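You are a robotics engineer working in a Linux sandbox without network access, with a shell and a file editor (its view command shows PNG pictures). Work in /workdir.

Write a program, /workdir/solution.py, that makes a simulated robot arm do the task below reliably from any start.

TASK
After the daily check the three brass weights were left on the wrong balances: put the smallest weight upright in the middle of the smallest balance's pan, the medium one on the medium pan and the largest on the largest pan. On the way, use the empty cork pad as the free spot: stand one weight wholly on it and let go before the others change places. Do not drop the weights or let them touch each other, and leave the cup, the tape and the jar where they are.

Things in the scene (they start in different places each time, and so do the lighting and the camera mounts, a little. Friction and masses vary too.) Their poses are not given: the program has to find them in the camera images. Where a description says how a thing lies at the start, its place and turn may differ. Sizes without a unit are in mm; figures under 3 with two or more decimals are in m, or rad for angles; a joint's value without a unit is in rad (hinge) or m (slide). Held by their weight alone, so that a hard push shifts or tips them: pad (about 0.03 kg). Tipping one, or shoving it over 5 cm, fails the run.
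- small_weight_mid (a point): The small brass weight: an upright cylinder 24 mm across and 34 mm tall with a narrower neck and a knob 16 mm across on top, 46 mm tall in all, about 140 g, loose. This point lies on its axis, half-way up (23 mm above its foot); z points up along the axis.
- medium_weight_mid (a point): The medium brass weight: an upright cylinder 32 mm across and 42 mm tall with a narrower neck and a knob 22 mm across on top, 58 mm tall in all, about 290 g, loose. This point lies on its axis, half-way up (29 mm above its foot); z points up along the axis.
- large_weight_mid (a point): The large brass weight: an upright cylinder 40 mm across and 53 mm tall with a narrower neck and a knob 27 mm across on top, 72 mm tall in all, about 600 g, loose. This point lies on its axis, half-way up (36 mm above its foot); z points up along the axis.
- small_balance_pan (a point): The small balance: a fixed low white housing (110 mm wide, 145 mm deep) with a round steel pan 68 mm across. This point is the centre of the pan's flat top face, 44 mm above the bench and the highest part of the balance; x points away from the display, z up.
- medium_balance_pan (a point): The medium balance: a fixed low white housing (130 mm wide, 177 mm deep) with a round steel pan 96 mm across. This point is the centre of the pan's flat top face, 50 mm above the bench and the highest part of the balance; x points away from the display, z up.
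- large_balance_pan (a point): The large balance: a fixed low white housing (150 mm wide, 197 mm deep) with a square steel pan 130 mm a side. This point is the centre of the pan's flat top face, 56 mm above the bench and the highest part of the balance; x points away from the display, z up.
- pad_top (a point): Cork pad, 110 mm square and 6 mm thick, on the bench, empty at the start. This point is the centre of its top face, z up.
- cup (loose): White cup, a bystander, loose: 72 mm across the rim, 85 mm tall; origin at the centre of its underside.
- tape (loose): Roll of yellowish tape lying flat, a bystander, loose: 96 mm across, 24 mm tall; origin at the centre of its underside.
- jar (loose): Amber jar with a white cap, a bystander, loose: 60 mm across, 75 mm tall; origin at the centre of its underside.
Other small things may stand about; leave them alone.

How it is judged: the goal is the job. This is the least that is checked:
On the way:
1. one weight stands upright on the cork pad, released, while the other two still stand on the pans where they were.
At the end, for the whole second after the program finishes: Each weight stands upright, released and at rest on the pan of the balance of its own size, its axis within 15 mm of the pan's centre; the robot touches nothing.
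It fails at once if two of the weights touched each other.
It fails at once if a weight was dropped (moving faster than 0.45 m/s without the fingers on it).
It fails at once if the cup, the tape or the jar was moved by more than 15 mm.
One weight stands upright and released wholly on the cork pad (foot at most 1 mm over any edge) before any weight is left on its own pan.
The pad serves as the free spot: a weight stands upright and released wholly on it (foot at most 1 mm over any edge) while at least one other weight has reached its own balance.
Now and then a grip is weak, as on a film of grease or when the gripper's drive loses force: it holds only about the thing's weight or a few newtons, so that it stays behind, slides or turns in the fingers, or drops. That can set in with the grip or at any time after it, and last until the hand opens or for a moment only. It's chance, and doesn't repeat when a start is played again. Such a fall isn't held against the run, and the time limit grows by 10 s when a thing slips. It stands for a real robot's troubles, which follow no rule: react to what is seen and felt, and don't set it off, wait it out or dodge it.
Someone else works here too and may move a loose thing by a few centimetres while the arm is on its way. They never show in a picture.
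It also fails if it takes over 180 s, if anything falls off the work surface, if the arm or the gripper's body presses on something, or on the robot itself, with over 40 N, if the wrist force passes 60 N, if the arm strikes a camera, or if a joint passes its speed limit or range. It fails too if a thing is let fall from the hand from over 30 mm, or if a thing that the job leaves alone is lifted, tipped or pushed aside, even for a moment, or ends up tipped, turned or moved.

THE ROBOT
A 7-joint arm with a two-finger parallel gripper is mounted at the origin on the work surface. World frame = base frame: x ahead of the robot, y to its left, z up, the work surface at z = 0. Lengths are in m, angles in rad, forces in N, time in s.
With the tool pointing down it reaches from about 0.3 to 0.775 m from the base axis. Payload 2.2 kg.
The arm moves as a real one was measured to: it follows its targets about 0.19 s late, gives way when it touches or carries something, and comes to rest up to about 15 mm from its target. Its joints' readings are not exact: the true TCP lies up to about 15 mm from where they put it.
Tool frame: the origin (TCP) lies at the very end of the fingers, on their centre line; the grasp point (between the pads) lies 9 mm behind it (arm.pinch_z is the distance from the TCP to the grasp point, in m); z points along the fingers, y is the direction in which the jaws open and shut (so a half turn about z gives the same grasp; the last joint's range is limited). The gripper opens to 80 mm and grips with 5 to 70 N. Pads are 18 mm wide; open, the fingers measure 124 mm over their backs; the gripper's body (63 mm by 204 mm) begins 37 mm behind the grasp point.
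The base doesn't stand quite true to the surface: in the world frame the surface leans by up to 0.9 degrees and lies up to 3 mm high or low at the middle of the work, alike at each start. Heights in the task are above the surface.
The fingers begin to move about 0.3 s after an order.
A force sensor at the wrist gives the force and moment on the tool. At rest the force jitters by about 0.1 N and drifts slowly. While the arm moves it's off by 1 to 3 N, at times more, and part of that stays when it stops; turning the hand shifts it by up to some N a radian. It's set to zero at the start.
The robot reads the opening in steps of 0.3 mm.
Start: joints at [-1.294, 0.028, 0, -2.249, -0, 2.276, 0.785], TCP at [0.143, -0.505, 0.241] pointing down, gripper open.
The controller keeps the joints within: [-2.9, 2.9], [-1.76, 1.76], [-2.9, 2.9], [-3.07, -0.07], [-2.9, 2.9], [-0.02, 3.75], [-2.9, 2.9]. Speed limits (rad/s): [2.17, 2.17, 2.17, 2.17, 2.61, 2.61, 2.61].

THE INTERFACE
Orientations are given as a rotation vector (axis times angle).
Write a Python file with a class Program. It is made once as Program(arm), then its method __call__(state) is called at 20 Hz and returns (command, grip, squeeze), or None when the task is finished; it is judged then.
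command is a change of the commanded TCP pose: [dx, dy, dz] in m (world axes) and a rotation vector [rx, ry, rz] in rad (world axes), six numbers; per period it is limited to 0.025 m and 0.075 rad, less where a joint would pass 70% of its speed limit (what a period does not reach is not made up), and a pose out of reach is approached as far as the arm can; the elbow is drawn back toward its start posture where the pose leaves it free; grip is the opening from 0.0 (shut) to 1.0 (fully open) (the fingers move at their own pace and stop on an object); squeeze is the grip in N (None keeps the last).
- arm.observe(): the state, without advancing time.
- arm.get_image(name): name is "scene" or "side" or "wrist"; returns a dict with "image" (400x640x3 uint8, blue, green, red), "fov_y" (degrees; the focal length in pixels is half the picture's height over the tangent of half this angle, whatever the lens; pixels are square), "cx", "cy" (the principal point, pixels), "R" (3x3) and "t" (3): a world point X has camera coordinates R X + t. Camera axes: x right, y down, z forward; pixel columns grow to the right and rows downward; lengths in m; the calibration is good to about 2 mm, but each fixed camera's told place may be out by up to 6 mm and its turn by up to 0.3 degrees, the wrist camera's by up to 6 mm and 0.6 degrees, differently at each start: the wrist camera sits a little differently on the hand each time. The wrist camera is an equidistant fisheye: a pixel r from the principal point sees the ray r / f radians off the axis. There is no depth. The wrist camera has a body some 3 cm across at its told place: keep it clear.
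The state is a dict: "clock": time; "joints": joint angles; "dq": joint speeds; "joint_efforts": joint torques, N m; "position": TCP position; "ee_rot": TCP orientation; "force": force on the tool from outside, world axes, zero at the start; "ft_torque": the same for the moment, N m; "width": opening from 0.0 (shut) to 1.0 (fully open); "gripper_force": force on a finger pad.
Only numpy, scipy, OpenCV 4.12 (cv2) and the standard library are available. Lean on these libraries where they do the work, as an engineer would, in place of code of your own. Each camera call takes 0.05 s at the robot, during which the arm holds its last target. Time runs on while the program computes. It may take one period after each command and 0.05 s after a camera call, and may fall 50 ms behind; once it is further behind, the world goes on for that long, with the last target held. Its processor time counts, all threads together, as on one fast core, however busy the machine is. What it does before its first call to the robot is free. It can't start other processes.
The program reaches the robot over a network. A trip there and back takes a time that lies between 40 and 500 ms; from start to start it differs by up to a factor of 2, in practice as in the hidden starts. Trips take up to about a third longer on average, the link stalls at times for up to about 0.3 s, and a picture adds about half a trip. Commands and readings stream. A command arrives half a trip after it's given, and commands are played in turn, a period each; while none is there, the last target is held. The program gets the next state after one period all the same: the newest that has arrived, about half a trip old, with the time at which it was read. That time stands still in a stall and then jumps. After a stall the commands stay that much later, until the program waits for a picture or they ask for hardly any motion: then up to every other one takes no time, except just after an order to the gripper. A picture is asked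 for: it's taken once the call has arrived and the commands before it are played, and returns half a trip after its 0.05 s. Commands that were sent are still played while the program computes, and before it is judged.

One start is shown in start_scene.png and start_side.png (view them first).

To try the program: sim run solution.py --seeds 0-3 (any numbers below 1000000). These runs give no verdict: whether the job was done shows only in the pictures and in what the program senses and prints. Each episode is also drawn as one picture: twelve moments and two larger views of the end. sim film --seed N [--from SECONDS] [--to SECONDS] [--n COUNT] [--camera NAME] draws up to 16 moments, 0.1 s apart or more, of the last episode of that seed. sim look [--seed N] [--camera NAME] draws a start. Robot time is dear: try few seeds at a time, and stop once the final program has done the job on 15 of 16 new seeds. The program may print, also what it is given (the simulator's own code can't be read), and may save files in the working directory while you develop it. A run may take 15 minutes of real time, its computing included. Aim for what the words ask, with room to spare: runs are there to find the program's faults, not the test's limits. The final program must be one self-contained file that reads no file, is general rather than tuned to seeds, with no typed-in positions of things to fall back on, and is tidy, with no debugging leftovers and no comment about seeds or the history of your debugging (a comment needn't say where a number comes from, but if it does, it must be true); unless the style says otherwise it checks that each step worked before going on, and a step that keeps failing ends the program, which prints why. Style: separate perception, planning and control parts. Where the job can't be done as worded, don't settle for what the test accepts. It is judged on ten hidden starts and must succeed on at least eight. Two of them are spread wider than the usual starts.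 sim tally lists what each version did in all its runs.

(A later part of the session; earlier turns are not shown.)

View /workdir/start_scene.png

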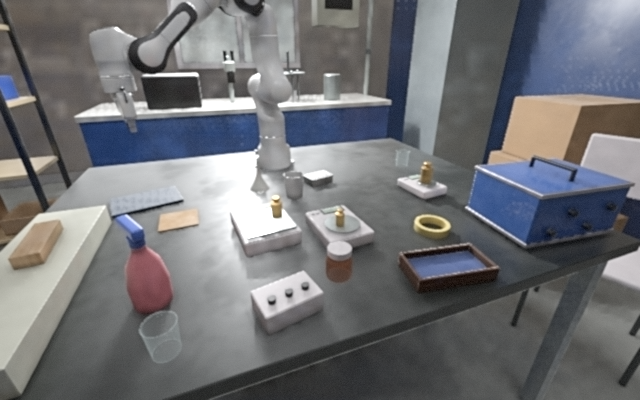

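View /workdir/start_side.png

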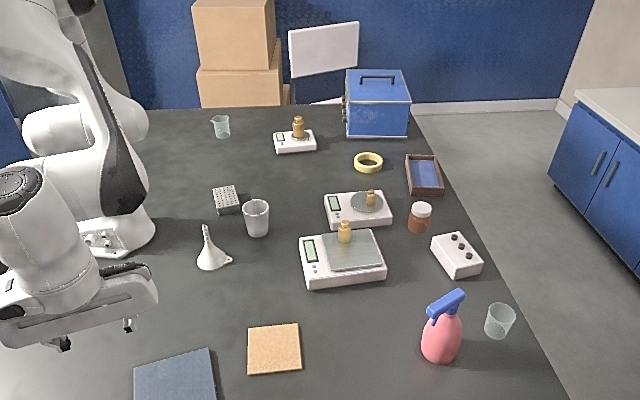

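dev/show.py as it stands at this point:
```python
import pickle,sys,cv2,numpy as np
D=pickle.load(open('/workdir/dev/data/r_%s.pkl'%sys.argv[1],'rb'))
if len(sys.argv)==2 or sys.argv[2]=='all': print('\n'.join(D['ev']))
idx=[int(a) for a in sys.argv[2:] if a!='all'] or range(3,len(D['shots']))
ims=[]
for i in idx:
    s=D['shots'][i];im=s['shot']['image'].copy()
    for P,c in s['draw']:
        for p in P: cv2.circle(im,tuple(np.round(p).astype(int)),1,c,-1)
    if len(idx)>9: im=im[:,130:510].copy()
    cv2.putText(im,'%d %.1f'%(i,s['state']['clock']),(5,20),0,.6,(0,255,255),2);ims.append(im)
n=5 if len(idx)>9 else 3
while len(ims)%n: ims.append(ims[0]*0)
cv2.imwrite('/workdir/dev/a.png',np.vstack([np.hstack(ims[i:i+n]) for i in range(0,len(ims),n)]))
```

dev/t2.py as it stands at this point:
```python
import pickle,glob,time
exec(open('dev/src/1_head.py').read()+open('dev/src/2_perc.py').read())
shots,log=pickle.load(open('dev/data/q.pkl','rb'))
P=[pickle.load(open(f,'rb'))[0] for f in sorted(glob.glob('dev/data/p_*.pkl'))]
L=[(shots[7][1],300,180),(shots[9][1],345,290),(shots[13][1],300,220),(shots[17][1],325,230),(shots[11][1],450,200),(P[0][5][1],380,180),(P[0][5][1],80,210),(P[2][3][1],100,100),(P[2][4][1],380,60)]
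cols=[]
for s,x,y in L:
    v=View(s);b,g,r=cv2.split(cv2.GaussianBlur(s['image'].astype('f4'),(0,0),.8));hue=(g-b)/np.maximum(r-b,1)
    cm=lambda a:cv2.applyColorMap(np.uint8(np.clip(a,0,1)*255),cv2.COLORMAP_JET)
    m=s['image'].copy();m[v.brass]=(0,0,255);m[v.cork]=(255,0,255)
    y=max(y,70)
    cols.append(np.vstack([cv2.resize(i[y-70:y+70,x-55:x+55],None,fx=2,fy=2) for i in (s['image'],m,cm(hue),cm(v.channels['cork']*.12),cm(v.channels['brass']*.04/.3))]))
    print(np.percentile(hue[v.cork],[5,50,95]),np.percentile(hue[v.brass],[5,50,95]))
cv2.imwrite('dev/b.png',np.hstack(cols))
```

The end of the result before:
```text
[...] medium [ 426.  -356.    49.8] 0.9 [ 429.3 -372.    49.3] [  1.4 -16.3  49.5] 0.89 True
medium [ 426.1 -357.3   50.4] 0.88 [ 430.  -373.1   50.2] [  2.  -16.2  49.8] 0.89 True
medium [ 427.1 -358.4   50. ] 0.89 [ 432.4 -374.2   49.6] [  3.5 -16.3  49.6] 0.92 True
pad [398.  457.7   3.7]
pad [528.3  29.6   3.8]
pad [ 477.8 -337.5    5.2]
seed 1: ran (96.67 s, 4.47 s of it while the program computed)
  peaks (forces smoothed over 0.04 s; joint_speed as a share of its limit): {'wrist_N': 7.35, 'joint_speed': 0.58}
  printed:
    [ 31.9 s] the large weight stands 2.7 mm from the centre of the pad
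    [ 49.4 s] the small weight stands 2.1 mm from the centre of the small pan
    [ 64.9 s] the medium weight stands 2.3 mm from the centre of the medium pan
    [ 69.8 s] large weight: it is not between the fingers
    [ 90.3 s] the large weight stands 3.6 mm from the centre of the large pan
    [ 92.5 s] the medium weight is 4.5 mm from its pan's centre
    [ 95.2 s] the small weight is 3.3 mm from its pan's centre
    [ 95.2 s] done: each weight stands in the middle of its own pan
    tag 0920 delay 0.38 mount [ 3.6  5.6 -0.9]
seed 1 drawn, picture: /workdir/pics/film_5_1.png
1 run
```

```bash
cd /workdir; python3 dev/show.py 0920
```

View /workdir/dev/a.png

View /workdir/pics/film_5_1.png

```text
  7.91 yaw 0.1 [np.float64(0.063), np.float64(0.1)]
  7.91 transit 0.144
 14.22    bal small [ 557.1 -385.9    2.4] 0.88
 14.22 #7 weight large [ 558.2 -387.8   46.1] 0.95 True tool [ -4.7 -10.7  97.1]
 15.28    bal small [ 556.9 -386.3    1.8] 0.88
 15.28 #8 weight large [ 558.1 -388.    45.6] 0.95 True tool [-0.7 -1.1 96.6]
 17.90 #9 weight large [ 559.9 -386.1   45.7] 0.97 True tool [ 1.9 -1.9 33.4]
 18.89 carry z 0.11 85
 27.31    pad [394.6 460.2   7.2] 1.0
 27.31 #10 held [ 0.8  0.  32.6] [ 1.7  0.8 32.4] [  0.8  -0.9 -57. ]
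 31.88    pad [396.2 459.6   7. ] 1.0
 31.88 #11 weight large [398.8 458.7  12.9] 0.79 True tool [ -0.8   7.4 104.8]
 31.88 *** the large weight stands 2.7 mm from the centre of the pad
 31.88 yaw 0.09 [np.float64(0.058), np.float64(0.067)]
 31.88 transit 0.12
 34.67    bal medium [671.  155.4   5. ] 0.91
 34.67 #12 weight small [676.8 166.8  54.7] 0.89 True tool [ 6.7 -0.5 65.4]
 36.29 #13 weight small [675.1 167.8  54.4] 0.96 True tool [-1.  -0.4 14.3]
 37.31 carry z 0.104 57
 44.45    bal small [ 558.4 -384.7    1.7] 1.0
 44.45 #14 held [-2.6  0.  14.9] [-3.7  0.  16.7] [ -0.4  -1.1 -57. ]
 49.37    bal small [ 557.8 -385.8    1.7] 0.97
 49.37 #15 weight small [ 560.5 -385.2   45.4] 0.84 True tool [-8.2 -3.9 80.2]
 49.37 *** the small weight stands 2.1 mm from the centre of the small pan
 49.37 yaw -0.67 [np.float64(0.063), np.float64(0.065)]
 49.37 transit 0.143
 52.75    bal large [477.2 -59.2   2.2] 0.9
 52.75 #16 weight medium [455.3 -59.   57.4] 0.92 True tool [-7.1 -7.7 88.9]
 53.67    bal large [477.4 -58.9   2.2] 0.92
 53.67 #17 weight medium [455.5 -58.8  57.6] 0.92 True tool [-0.6 -1.2 83.5]
 55.69 #18 weight medium [454.9 -56.7  57.2] 0.97 True tool [-0.8 -1.6 21.9]
 56.64 carry z 0.11 26
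 60.63    bal medium [671.1 156.1   5.2] 0.92
 60.63 #19 held [-1.8  0.  22. ] [-2.6 -0.2 23.4] [  0.3  -0.  -57. ]
 64.87    bal medium [672.4 154.4   5.2] 0.9
 64.87 #20 weight medium [673.2 152.6  54.8] 0.91 True tool [-5.   7.5 92.6]
 64.87 *** the medium weight stands 2.3 mm from the centre of the medium pan
 64.87 yaw -0.64 [np.float64(0.1), np.float64(0.072)]
 64.87 transit 0.138
 68.14    pad [396.8 459.6   6.5] 1.0
 68.14 #21 weight large [398.4 458.9  13.1] 0.78 True tool [-3.1 -2.4 98.7]
 69.84 #22 weight large [411.3 452.1  12.5] 0.5 True tool [14.5 -1.2 33.1]
 69.84 *** large weight: it is not between the fingers
 70.20 transit 0.11
 73.25    pad [400.4 456.9   8.6] 1.0
 73.25 #23 weight large [401.9 456.3  14.7] 0.71 True tool [  2.4   4.5 221.4]
 73.25 yaw 1.15 [np.float64(0.1), np.float64(0.057)]
 73.25 transit 0.112
 74.98    pad [396.6 459.3   7. ] 1.0
 74.98 #24 weight large [397.9 458.9  12.8] 0.78 True tool [ 3.7 -5.  98.8]
 77.62 #25 weight large [396.9 460.   13.2] 0.87 True tool [ 1.1 -1.2 33.8]
 78.67 carry z 0.121 54
 85.82    bal large [477.1 -58.9   2.3] 0.95
 85.82 #26 held [ 0.  0. 33.] [-1.9  0.4 36.3] [ -0.2  -0.6 -57. ]
 90.29    bal large [476.6 -61.    2.5] 0.89
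 90.29 #27 weight large [479.1 -62.8  57.6] 0.95 True tool [ -6.8  -4.4 105.5]
 90.29 *** the large weight stands 3.6 mm from the centre of the large pan
 90.29 transit 0.155
 92.51    bal medium [672.  152.1   4.7] 0.89
 92.51 #28 weight medium [673.6 148.3  54.2] 0.86 True tool [ -2.6   7.1 128.8]
 92.51 *** the medium weight is 4.5 mm from its pan's centre
 92.51 transit 0.137
 95.19    bal small [ 556.4 -387.9    1.5] 0.88
 95.19 #29 weight small [ 559.  -389.7   45.3] 0.8 True tool [ -8.7   0.7 129.3]
 95.19 *** the small weight is 3.3 mm from its pan's centre
 95.19 *** done: each weight stands in the middle of its own pan
```

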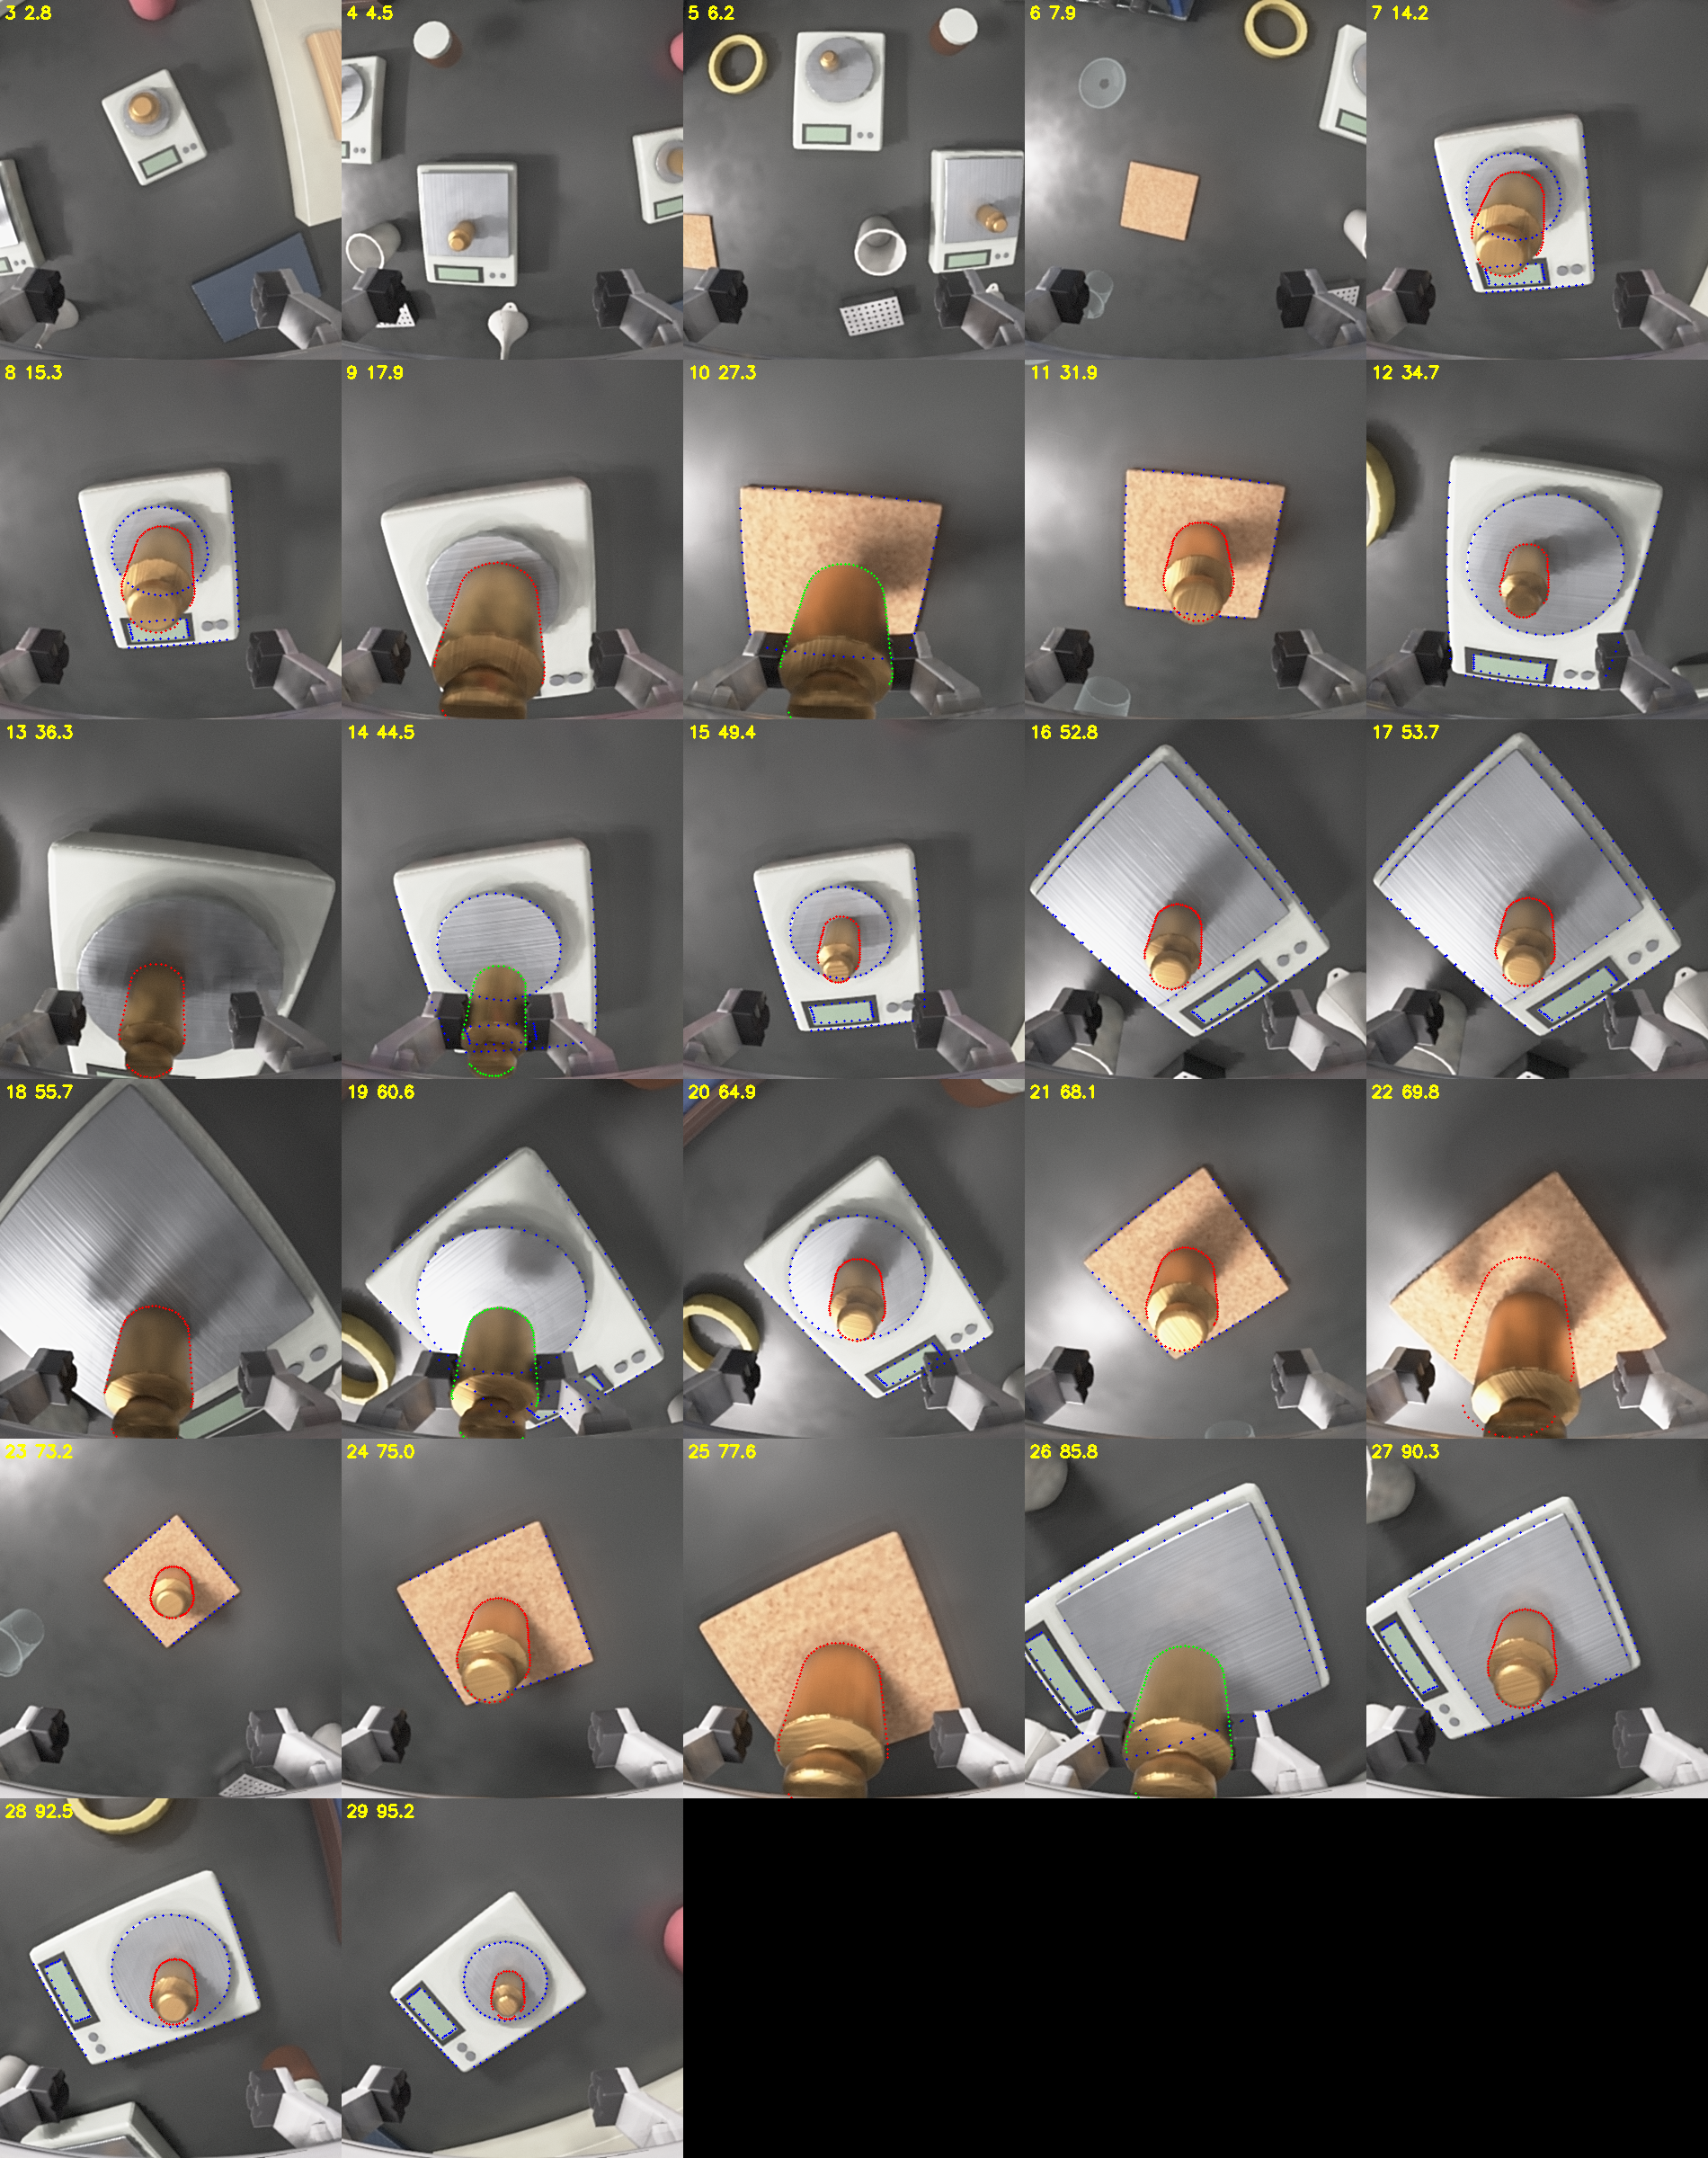

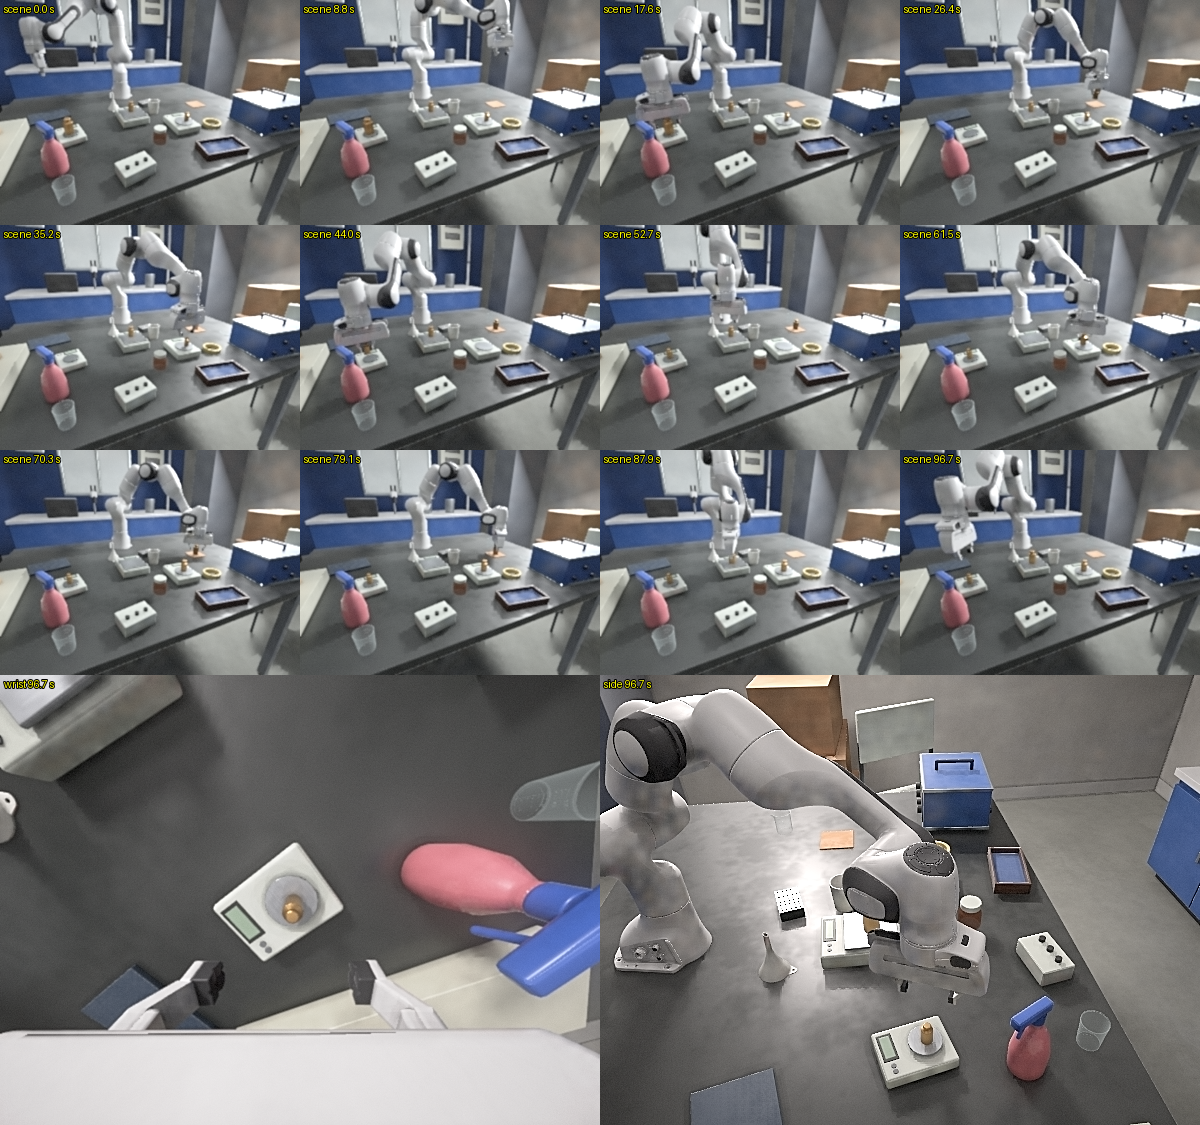

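```bash
cd /workdir; cat > dev/tr.py <<'E'
import pickle,sys,numpy as np
np.set_printoptions(precision=1,suppress=True,linewidth=170)
D=pickle.load(open('/workdir/dev/data/r_%s.pkl'%sys.argv[1],'rb'))
k=int(sys.argv[4]) if len(sys.argv)>4 else 3
for st,t,tr,o in [l for l in D['log'] if float(sys.argv[2])<l[0]['clock']<float(sys.argv[3])][::k]:
    print('%.2f'%st['clock'],t[:3]*1e3,(st['position']-t[:3])*1e3,tr*1e3,st['force'],'w %.1f %.0f gf %.1f'%(st['width']*80,o*1e3,st['gripper_force']))
E
python3 dev/tr.py 0920 15.3 20.5 4; python3 dev/tr.py 0920 26.5 32 3; python3 dev/tr.py 0920 44.4 49 3
cat > dev/t3.py <<'E'
import pickle,glob,time
exec(open('dev/src/1_head.py').read()+open('dev/src/2_perc.py').read())
D=pickle.load(open('dev/data/r_0920.pkl','rb'))
cols=[]
for i in (11,21,22,23,25):
    s=D['shots'][i]['shot'];v=View(s)
    cm=lambda a:cv2.applyColorMap(np.uint8(np.clip(a,0,1)*255),cv2.COLORMAP_JET)
    cols.append(np.vstack([i[80:,140:500] for i in (s['image'],cm(v.colour[...,0]/.8),cm(v.colour[...,1]/.6),cm(v.colour[...,1]/np.maximum(v.colour[...,0],.05)))]))
cv2.imwrite('dev/b.png',np.hstack(cols))
E
python3 dev/t3.py
```

View /workdir/dev/b.png

```text
15.45 [ 558.2 -387.8  142.6] [-0.4 -1.9  0.9] [-5.4  0.2  2.9 -0.6  4.4 -8.4] [0.4 0.9 0.1] w 75.9 76 gf 0.0
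15.65 [ 558.2 -387.8  133.5] [-0.5 -1.5 10.1] [-5.3  0.6  2.8 -3.4  1.1 -9.1] [ 0.4  1.  -0.1] w 75.9 76 gf 0.0
15.84 [ 558.2 -387.9  118.5] [-0.6 -0.7 22.9] [-5.2  0.9  2.7 -6.3 -2.4 -9.7] [ 0.3  0.9 -0. ] w 75.9 76 gf 0.0
16.04 [ 558.1 -387.9  103.3] [-2.6  1.2 30.7] [ -4.6   0.8   2.7  -8.3  -4.5 -10.1] [0.  1.1 0. ] w 75.9 76 gf 0.0
16.24 [ 558.1 -388.    88.2] [-4.1  2.7 32.5] [ -3.4   0.1   2.7  -9.5  -5.5 -10.2] [0.1 1.9 0.3] w 75.9 76 gf 0.0
16.45 [ 558.1 -388.    79.2] [-4.2  3.  25.1] [ -2.   -0.8   2.7 -10.1  -6.  -10.3] [ 0.5  1.4 -0. ] w 75.9 76 gf 0.0
16.65 [ 558.1 -388.    78.6] [-4.6  3.2 11. ] [ -0.6  -1.8   2.7 -10.3  -6.6 -10.3] [ 0.3  1.2 -0.1] w 75.9 76 gf 0.0
16.84 [ 558.1 -388.    78.6] [-5.   3.5  4.4] [  1.1  -2.9   2.3 -10.5  -7.6 -10.3] [ 0.3  1.1 -0.5] w 75.9 76 gf 0.0
17.04 [ 558.1 -388.    78.6] [-3.6  2.7  5.5] [  2.5  -3.9   0.8 -10.5  -8.3 -10.4] [0.2 0.9 0.1] w 75.9 76 gf 0.0
17.25 [ 558.1 -388.    78.6] [-1.9  1.5  6.1] [  3.3  -4.5  -1.2 -10.   -7.8 -10.4] [0.3 1.4 0.1] w 75.9 76 gf 0.0
17.45 [ 558.1 -388.    78.6] [-1.   0.8  4.1] [  3.7  -4.9  -2.9  -9.4  -7.  -10.4] [0.3 1.5 0.3] w 75.9 76 gf 0.0
17.65 [ 558.1 -388.    78.6] [-0.3  0.2  1.7] [  3.9  -5.   -3.7  -8.9  -6.5 -10.5] [ 0.2  1.1 -0. ] w 75.9 76 gf 0.0
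18.10 [ 558.1 -388.    78.6] [ 0.6 -0.5 -0.4] [  3.9  -5.   -3.8  -8.8  -6.4 -10.5] [0.5 1.4 0.1] w 75.9 0 gf 0.0
18.29 [ 558.1 -388.    78.6] [ 0.7 -0.5 -0.4] [  3.9  -5.   -3.8  -8.8  -6.4 -10.5] [0.3 1.2 0.1] w 75.9 0 gf 0.0
18.50 [ 558.1 -388.    78.6] [ 0.7 -0.5 -0.4] [  3.9  -5.   -3.8  -8.8  -6.4 -10.5] [0.2 1.3 0.3] w 61.1 0 gf 0.0
18.70 [ 558.1 -388.    78.6] [ 0.9 -0.3 -0.4] [  3.9  -5.   -3.8  -8.8  -6.4 -10.5] [1.4 1.5 1. ] w 41.5 0 gf 0.3
18.89 [ 558.1 -388.    78.7] [ 1.2 -0.1 -0.5] [  3.9  -5.   -3.8  -8.8  -6.4 -10.5] [-0.5  2.   0.9] w 39.0 0 gf 44.9
19.09 [ 558.1 -388.    85.1] [ 1.2 -0.1 -6.8] [  3.5  -5.   -3.7  -8.5  -6.1 -10.6] [-0.5  2.   1.3] w 39.0 0 gf 44.9
19.30 [ 558.1 -388.   100.1] [  1.3  -0.1 -21.8] [  3.1  -5.   -3.6  -8.2  -5.7 -10.7] [-0.6  2.1 -1. ] w 39.0 0 gf 44.9
19.48 [ 558.1 -388.   109.5] [  1.4  -0.4 -30.9] [  2.7  -4.9  -3.1  -7.7  -5.2 -10.9] [ 0.4  0.9 -7. ] w 39.0 0 gf 44.9
19.70 [ 558.1 -388.   110. ] [  2.9  -2.3 -27.5] [  2.   -4.4  -0.5  -6.4  -3.8 -11.1] [-0.   0.7 -6.6] w 39.0 0 gf 44.9
19.89 [ 558.1 -388.   110. ] [  3.7  -3.  -20.7] [  0.8  -3.4   2.2  -4.   -0.7 -11.2] [ 0.4  1.4 -6.7] w 39.0 0 gf 44.9
20.09 [ 558.1 -388.   110. ] [  3.5  -2.7 -16.9] [ -0.4  -2.5   4.9  -1.9   2.3 -11.3] [ 0.3  1.3 -6.9] w 39.0 0 gf 44.9
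20.29 [ 558.1 -388.   110. ] [  2.9  -2.1 -14.9] [ -1.4  -1.7   7.7  -0.6   4.3 -11.3] [ 0.3  1.4 -7. ] w 39.0 0 gf 44.9
20.49 [ 558.1 -388.   110. ] [  2.5  -1.7 -12.4] [ -2.3  -1.1  10.4   0.    5.4 -11.3] [ 0.5  1.3 -6.9] w 39.0 0 gf 44.9
26.54 [400.1 454.   72.7] [-1.1 -7.4  7. ] [ 3.8  7.4  7.7  1.1 -9.7 -5.2] [ 0.1  1.  -7.3] w 39.0 0 gf 44.9
26.70 [400.1 454.   72.7] [-1.2 -5.3 -1. ] [  4.1   8.9   7.8   8.1 -12.1  -4.7] [ 0.   1.2 -7.2] w 39.0 0 gf 44.9
26.80 [400.1 454.   72.7] [-0.7 -3.8 -2.9] [  4.3   9.9   8.4  14.8 -14.   -4.6] [ 0.1  0.9 -6.7] w 39.0 0 gf 44.9
26.99 [400.1 454.   72.7] [ 0.6 -1.1 -2.5] [  4.2  10.2   8.9  18.1 -14.5  -4.2] [ 0.6  1.6 -6.7] w 39.0 0 gf 44.9
27.49 [399.6 454.4  71.3] [ 1.7  0.9 -0.2] [  4.   10.    9.3  21.3 -14.4  -2.4] [ 0.2  1.3 -6.9] w 39.0 0 gf 44.9
27.63 [397.4 456.6  64.7] [ 4.  -1.1  6.4] [  3.7   9.9   9.3  23.7 -14.2  -0.1] [ 0.3  1.2 -6.8] w 39.0 0 gf 44.9
27.79 [394.8 459.2  56.7] [ 6.6 -2.9 14.2] [  3.3   9.9   9.3  25.5 -13.8   2.1] [ 0.5  1.1 -6. ] w 39.0 0 gf 44.9
27.94 [393.8 460.1  53.9] [ 5.7 -1.8 12.9] [  3.2   9.9   9.3  26.4 -13.3   3.8] [ 0.6  1.3 -6.1] w 39.0 0 gf 44.9
28.09 [393.8 460.2  53.8] [2.  0.4 5.1] [  3.2   9.9   9.3  26.8 -13.    4.6] [ 0.6  1.5 -6.7] w 39.0 0 gf 44.9
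28.24 [393.8 460.2  53.8] [-0.4  1.2 -0.5] [  3.2   9.6   9.3  27.1 -13.2   4.7] [ 0.4  1.3 -7.2] w 39.0 0 gf 44.9
28.35 [393.8 460.2  53.7] [-0.6  1.1 -1.4] [  3.4   9.4   9.5  27.4 -13.5   4.8] [ 0.6  1.2 -6.9] w 39.0 0 gf 44.9
28.55 [393.8 460.2  52.2] [0.3 0.7 0.1] [  3.4   9.4   9.5  27.4 -13.5   4.8] [ 0.4  0.9 -6.7] w 39.0 0 gf 44.9
28.68 [393.8 460.2  49.4] [0.7 0.5 2.9] [  3.4   9.4   9.5  27.4 -13.5   4.8] [ 0.5  1.4 -6.8] w 39.0 0 gf 44.9
28.84 [393.8 460.2  46.5] [0.8 0.5 5.7] [  3.4   9.4   9.5  27.4 -13.5   4.8] [ 0.5  1.1 -6.6] w 39.0 0 gf 44.9
29.00 [393.8 460.2  43.6] [0.7 0.6 7.6] [  3.4   9.4   9.5  27.4 -13.5   4.8] [ 0.7  1.4 -6.3] w 39.0 0 gf 44.9
29.15 [393.8 460.2  40.7] [0.4 0.4 7.8] [  3.4   9.4   9.5  27.4 -13.5   4.8] [ 0.7  1.5 -6.8] w 39.0 0 gf 44.9
29.29 [393.8 460.2  37.8] [0.1 0.1 7.6] [  3.4   9.4   9.5  27.4 -13.5   4.8] [ 0.1  1.1 -6.6] w 39.0 0 gf 44.9
29.44 [393.8 460.2  34.8] [0.2 0.4 9.9] [  3.4   9.4   9.5  27.4 -13.5   4.8] [-0.4  0.6 -3.8] w 39.0 0 gf 44.9
29.59 [393.8 460.2  31.9] [ 0.3  0.5 12.8] [  3.4   9.4   9.5  27.4 -13.5   4.8] [-0.6 -0.  -1.9] w 39.0 0 gf 44.9
29.74 [393.8 460.2  44.6] [ 0.4  0.6 -0. ] [  3.4   9.4   0.   27.4 -13.5   4.8] [-1.2 -0.3 -0.3] w 39.0 76 gf 44.9
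29.89 [393.8 460.2  44.6] [ 0.5  0.8 -0.1] [  3.4   9.4   0.   27.4 -13.5   4.8] [-1.2 -0.8  1. ] w 39.0 76 gf 44.9
30.05 [393.8 460.2  44.6] [ 0.5  0.8 -0.1] [  3.4   9.4   0.   27.4 -13.5   4.8] [-1.6 -1.   1.2] w 39.0 76 gf 44.9
30.19 [393.8 460.2  44.6] [1.1 1.6 0.4] [  3.4   9.4   0.   27.4 -13.5   4.8] [-0.   1.2 -0.3] w 45.0 76 gf 0.0
30.35 [393.8 460.2  44.6] [2.6 3.2 1.9] [  3.4   9.4   0.   27.4 -13.5   4.8] [0.6 1.3 0.1] w 60.3 76 gf 0.0
30.50 [393.8 460.2  44.7] [3.  3.5 2.1] [  3.4   9.4   0.   27.4 -13.5   4.8] [0.4 1.5 0.1] w 73.9 76 gf 0.0
30.63 [393.8 460.2  48.5] [ 3.   3.5 -1.7] [  2.6   8.6  -0.3  24.9 -11.5   5.1] [ 0.7  1.3 -0. ] w 75.9 76 gf 0.0
30.80 [393.8 460.2  63.1] [  3.    3.5 -16.3] [ 1.9  7.7 -0.3 22.4 -9.5  5.3] [ 0.5  1.5 -0. ] w 75.9 76 gf 0.0
30.94 [393.8 460.2  86.5] [  3.3   3.9 -39.4] [ 1.1  6.8 -0.3 19.7 -7.5  5.4] [ 0.4  1.3 -0.8] w 75.9 76 gf 0.0
31.09 [393.8 460.2 107.9] [  5.2   6.3 -55.1] [ 0.1  5.5 -0.3 16.  -4.6  5.5] [ 0.7  1.4 -0.9] w 75.9 76 gf 0.0
31.25 [393.8 460.2 118.5] [  7.4   8.4 -47. ] [-1.6  3.5 -0.3 10.6 -0.1  5.6] [ 0.6  1.6 -0.2] w 75.9 76 gf 0.0
31.39 [393.8 460.2 120.2] [  8.2   9.1 -25.3] [-3.6  1.5 -0.3  5.6  4.5  5.7] [0.1 1.6 1.1] w 75.9 76 gf 0.0
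31.55 [393.8 460.2 120.2] [ 7.7  8.8 -5.9] [-5.5 -0.5 -0.3  1.3  8.9  5.9] [0.5 1.4 1.1] w 75.9 76 gf 0.0
31.69 [393.9 460.1 120.3] [ 5.5  6.9 -1.3] [-7.1 -2.4 -0.3 -2.2 12.7  6. ] [0.  1.2 0.2] w 75.9 60 gf 0.0
44.57 [ 560.1 -385.4   90.1] [-1.2  0.9  2. ] [ -5.9   3.4   7.6 -13.1  -4.1 -14.4] [ 0.7  1.1 -1.3] w 22.9 0 gf 44.9
44.71 [ 560.5 -384.9   84.6] [-2.3  1.   8. ] [ -5.5   3.2   7.1 -13.4  -5.4 -13.2] [ 0.4  1.  -1.8] w 22.9 0 gf 44.9
44.86 [ 561.1 -384.1   74.6] [-3.2  0.5 17.5] [ -5.    3.    6.7 -13.5  -6.6 -12. ] [ 0.7  0.5 -1.5] w 22.9 0 gf 44.9
45.02 [ 561.5 -383.6   69.1] [-4.3  1.6 20.2] [ -4.4   2.7   6.6 -13.4  -7.4 -11.1] [ 0.7  0.9 -1.1] w 22.9 0 gf 44.9
45.16 [ 561.5 -383.6   68.5] [-5.1  3.6 15.4] [ -3.5   2.    6.6 -13.   -8.  -10.3] [ 0.3  1.1 -0.5] w 22.9 0 gf 44.9
45.32 [ 561.5 -383.6   68.5] [-5.1  4.8  8.7] [ -2.5   0.9   6.3 -12.8  -8.6  -9.9] [ 0.7  1.3 -1.8] w 22.9 0 gf 44.9
45.45 [ 561.5 -383.6   68.5] [-5.3  5.2  6.2] [ -1.3  -0.2   5.2 -12.6  -9.4  -9.8] [ 0.6  1.2 -1.5] w 22.9 0 gf 44.9
45.61 [ 561.5 -383.6   68.5] [-5.2  5.1  6.1] [ -0.1  -1.4   3.8 -12.3 -10.3  -9.7] [ 0.7  1.2 -1.1] w 22.9 0 gf 44.9
45.77 [ 561.5 -383.6   68.5] [-5.3  4.8  6. ] [  1.1  -2.6   2.4 -12.1 -10.9  -9.6] [ 0.3  1.1 -1.2] w 22.9 0 gf 44.9
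45.92 [ 561.5 -383.6   68.5] [-4.9  4.   5.3] [  2.3  -3.6   1.1 -12.  -11.5  -9.5] [ 0.2  1.3 -1. ] w 22.9 0 gf 44.9
46.06 [ 561.5 -383.6   68.5] [-4.   3.1  4.1] [  3.3  -4.4   0.  -11.8 -11.8  -9.2] [ 0.1  1.3 -1.2] w 22.9 0 gf 44.9
46.21 [ 561.5 -383.6   68.5] [-2.8  2.1  2.6] [  4.1  -4.9  -0.7 -11.7 -12.   -9. ] [ 0.2  0.9 -1.5] w 22.9 0 gf 44.9
46.37 [ 561.5 -383.6   68.5] [-1.6  1.2  1.3] [  4.5  -5.3  -1.  -11.5 -12.   -8.9] [ 0.4  1.2 -1.4] w 22.9 0 gf 44.9
46.51 [ 561.5 -383.6   67.6] [-0.7  0.5  1.3] [  4.5  -5.3  -1.  -11.5 -12.   -8.9] [ 0.1  1.1 -1.1] w 22.9 0 gf 44.9
46.67 [ 561.5 -383.6   65.1] [-0.   0.   3.2] [  4.5  -5.3  -1.  -11.5 -12.   -8.9] [ 0.2  1.2 -1.3] w 22.9 0 gf 44.9
46.81 [ 561.5 -383.6   62.2] [ 0.1 -0.1  5.4] [  4.5  -5.3  -1.  -11.5 -12.   -8.9] [ 0.5  1.1 -1.2] w 22.9 0 gf 44.9
46.96 [ 561.5 -383.6   59.3] [-0.1  0.1  6.6] [  4.5  -5.3  -1.  -11.5 -12.   -8.9] [ 0.1  1.4 -1. ] w 22.9 0 gf 44.9
47.11 [ 561.5 -383.6   56.4] [-0.3  0.1  6.6] [  4.5  -5.3  -1.  -11.5 -12.   -8.9] [ 0.6  1.2 -1.2] w 22.9 0 gf 44.9
47.27 [ 561.5 -383.6   59.7] [-0.3  0.2  0. ] [  4.5  -5.3   0.  -11.5 -12.   -8.9] [-0.   3.1  6.8] w 22.9 60 gf 44.9
47.41 [ 561.5 -383.6   59.7] [ 0.4 -0.1  0.1] [  4.5  -5.3   0.  -11.5 -12.   -8.9] [-0.1  1.2  1.3] w 22.9 60 gf 44.9
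47.57 [ 561.5 -383.6   59.7] [ 0.7 -0.4  0.4] [  4.5  -5.3   0.  -11.5 -12.   -8.9] [ 0.2  1.  -1.2] w 22.9 60 gf 44.9
47.72 [ 561.5 -383.6   59.7] [ 0.8 -0.6  0.6] [  4.5  -5.3   0.  -11.5 -12.   -8.9] [0.4 1.1 0. ] w 26.9 60 gf 0.0
47.87 [ 561.5 -383.6   59.7] [ 1.7 -1.3  1.6] [  4.5  -5.3   0.  -11.5 -12.   -8.9] [0.3 1.2 0.5] w 41.0 60 gf 0.0
48.01 [ 561.5 -383.6   59.7] [ 2.  -1.5  2. ] [  4.5  -5.3   0.  -11.5 -12.   -8.9] [0.6 1.2 0.2] w 55.1 60 gf 0.0
48.17 [ 561.5 -383.6   61.3] [ 2.  -1.5  0.3] [  4.2  -5.   -0.3 -10.9 -11.3  -9.1] [0.3 1.2 0.4] w 59.8 60 gf 0.0
48.32 [ 561.5 -383.6   71.9] [  2.   -1.5 -10.3] [  3.7  -4.7  -0.3 -10.1 -10.3  -9.4] [0.5 1.2 0.2] w 60.1 60 gf 0.0
48.47 [ 561.5 -383.6   93.2] [  2.5  -1.8 -31.1] [ 3.2 -4.3 -0.3 -9.2 -9.1 -9.8] [0.3 1.3 0.4] w 60.1 60 gf 0.0
48.62 [ 561.5 -383.6  114.4] [  5.   -3.4 -47.5] [  2.3  -3.7  -0.3  -7.6  -7.  -10.1] [-0.   0.8 -1. ] w 60.1 60 gf 0.0
48.77 [ 561.5 -383.6  125. ] [  7.9  -5.1 -42.3] [  0.7  -2.6  -0.3  -4.5  -2.5 -10.4] [ 1.1  1.5 -0.3] w 60.1 60 gf 0.0
48.91 [ 561.5 -383.6  126.6] [  8.8  -5.4 -22.2] [ -1.3  -1.4  -0.3  -1.2   2.7 -10.6] [0.8 1.3 0.6] w 60.1 60 gf 0.0
```

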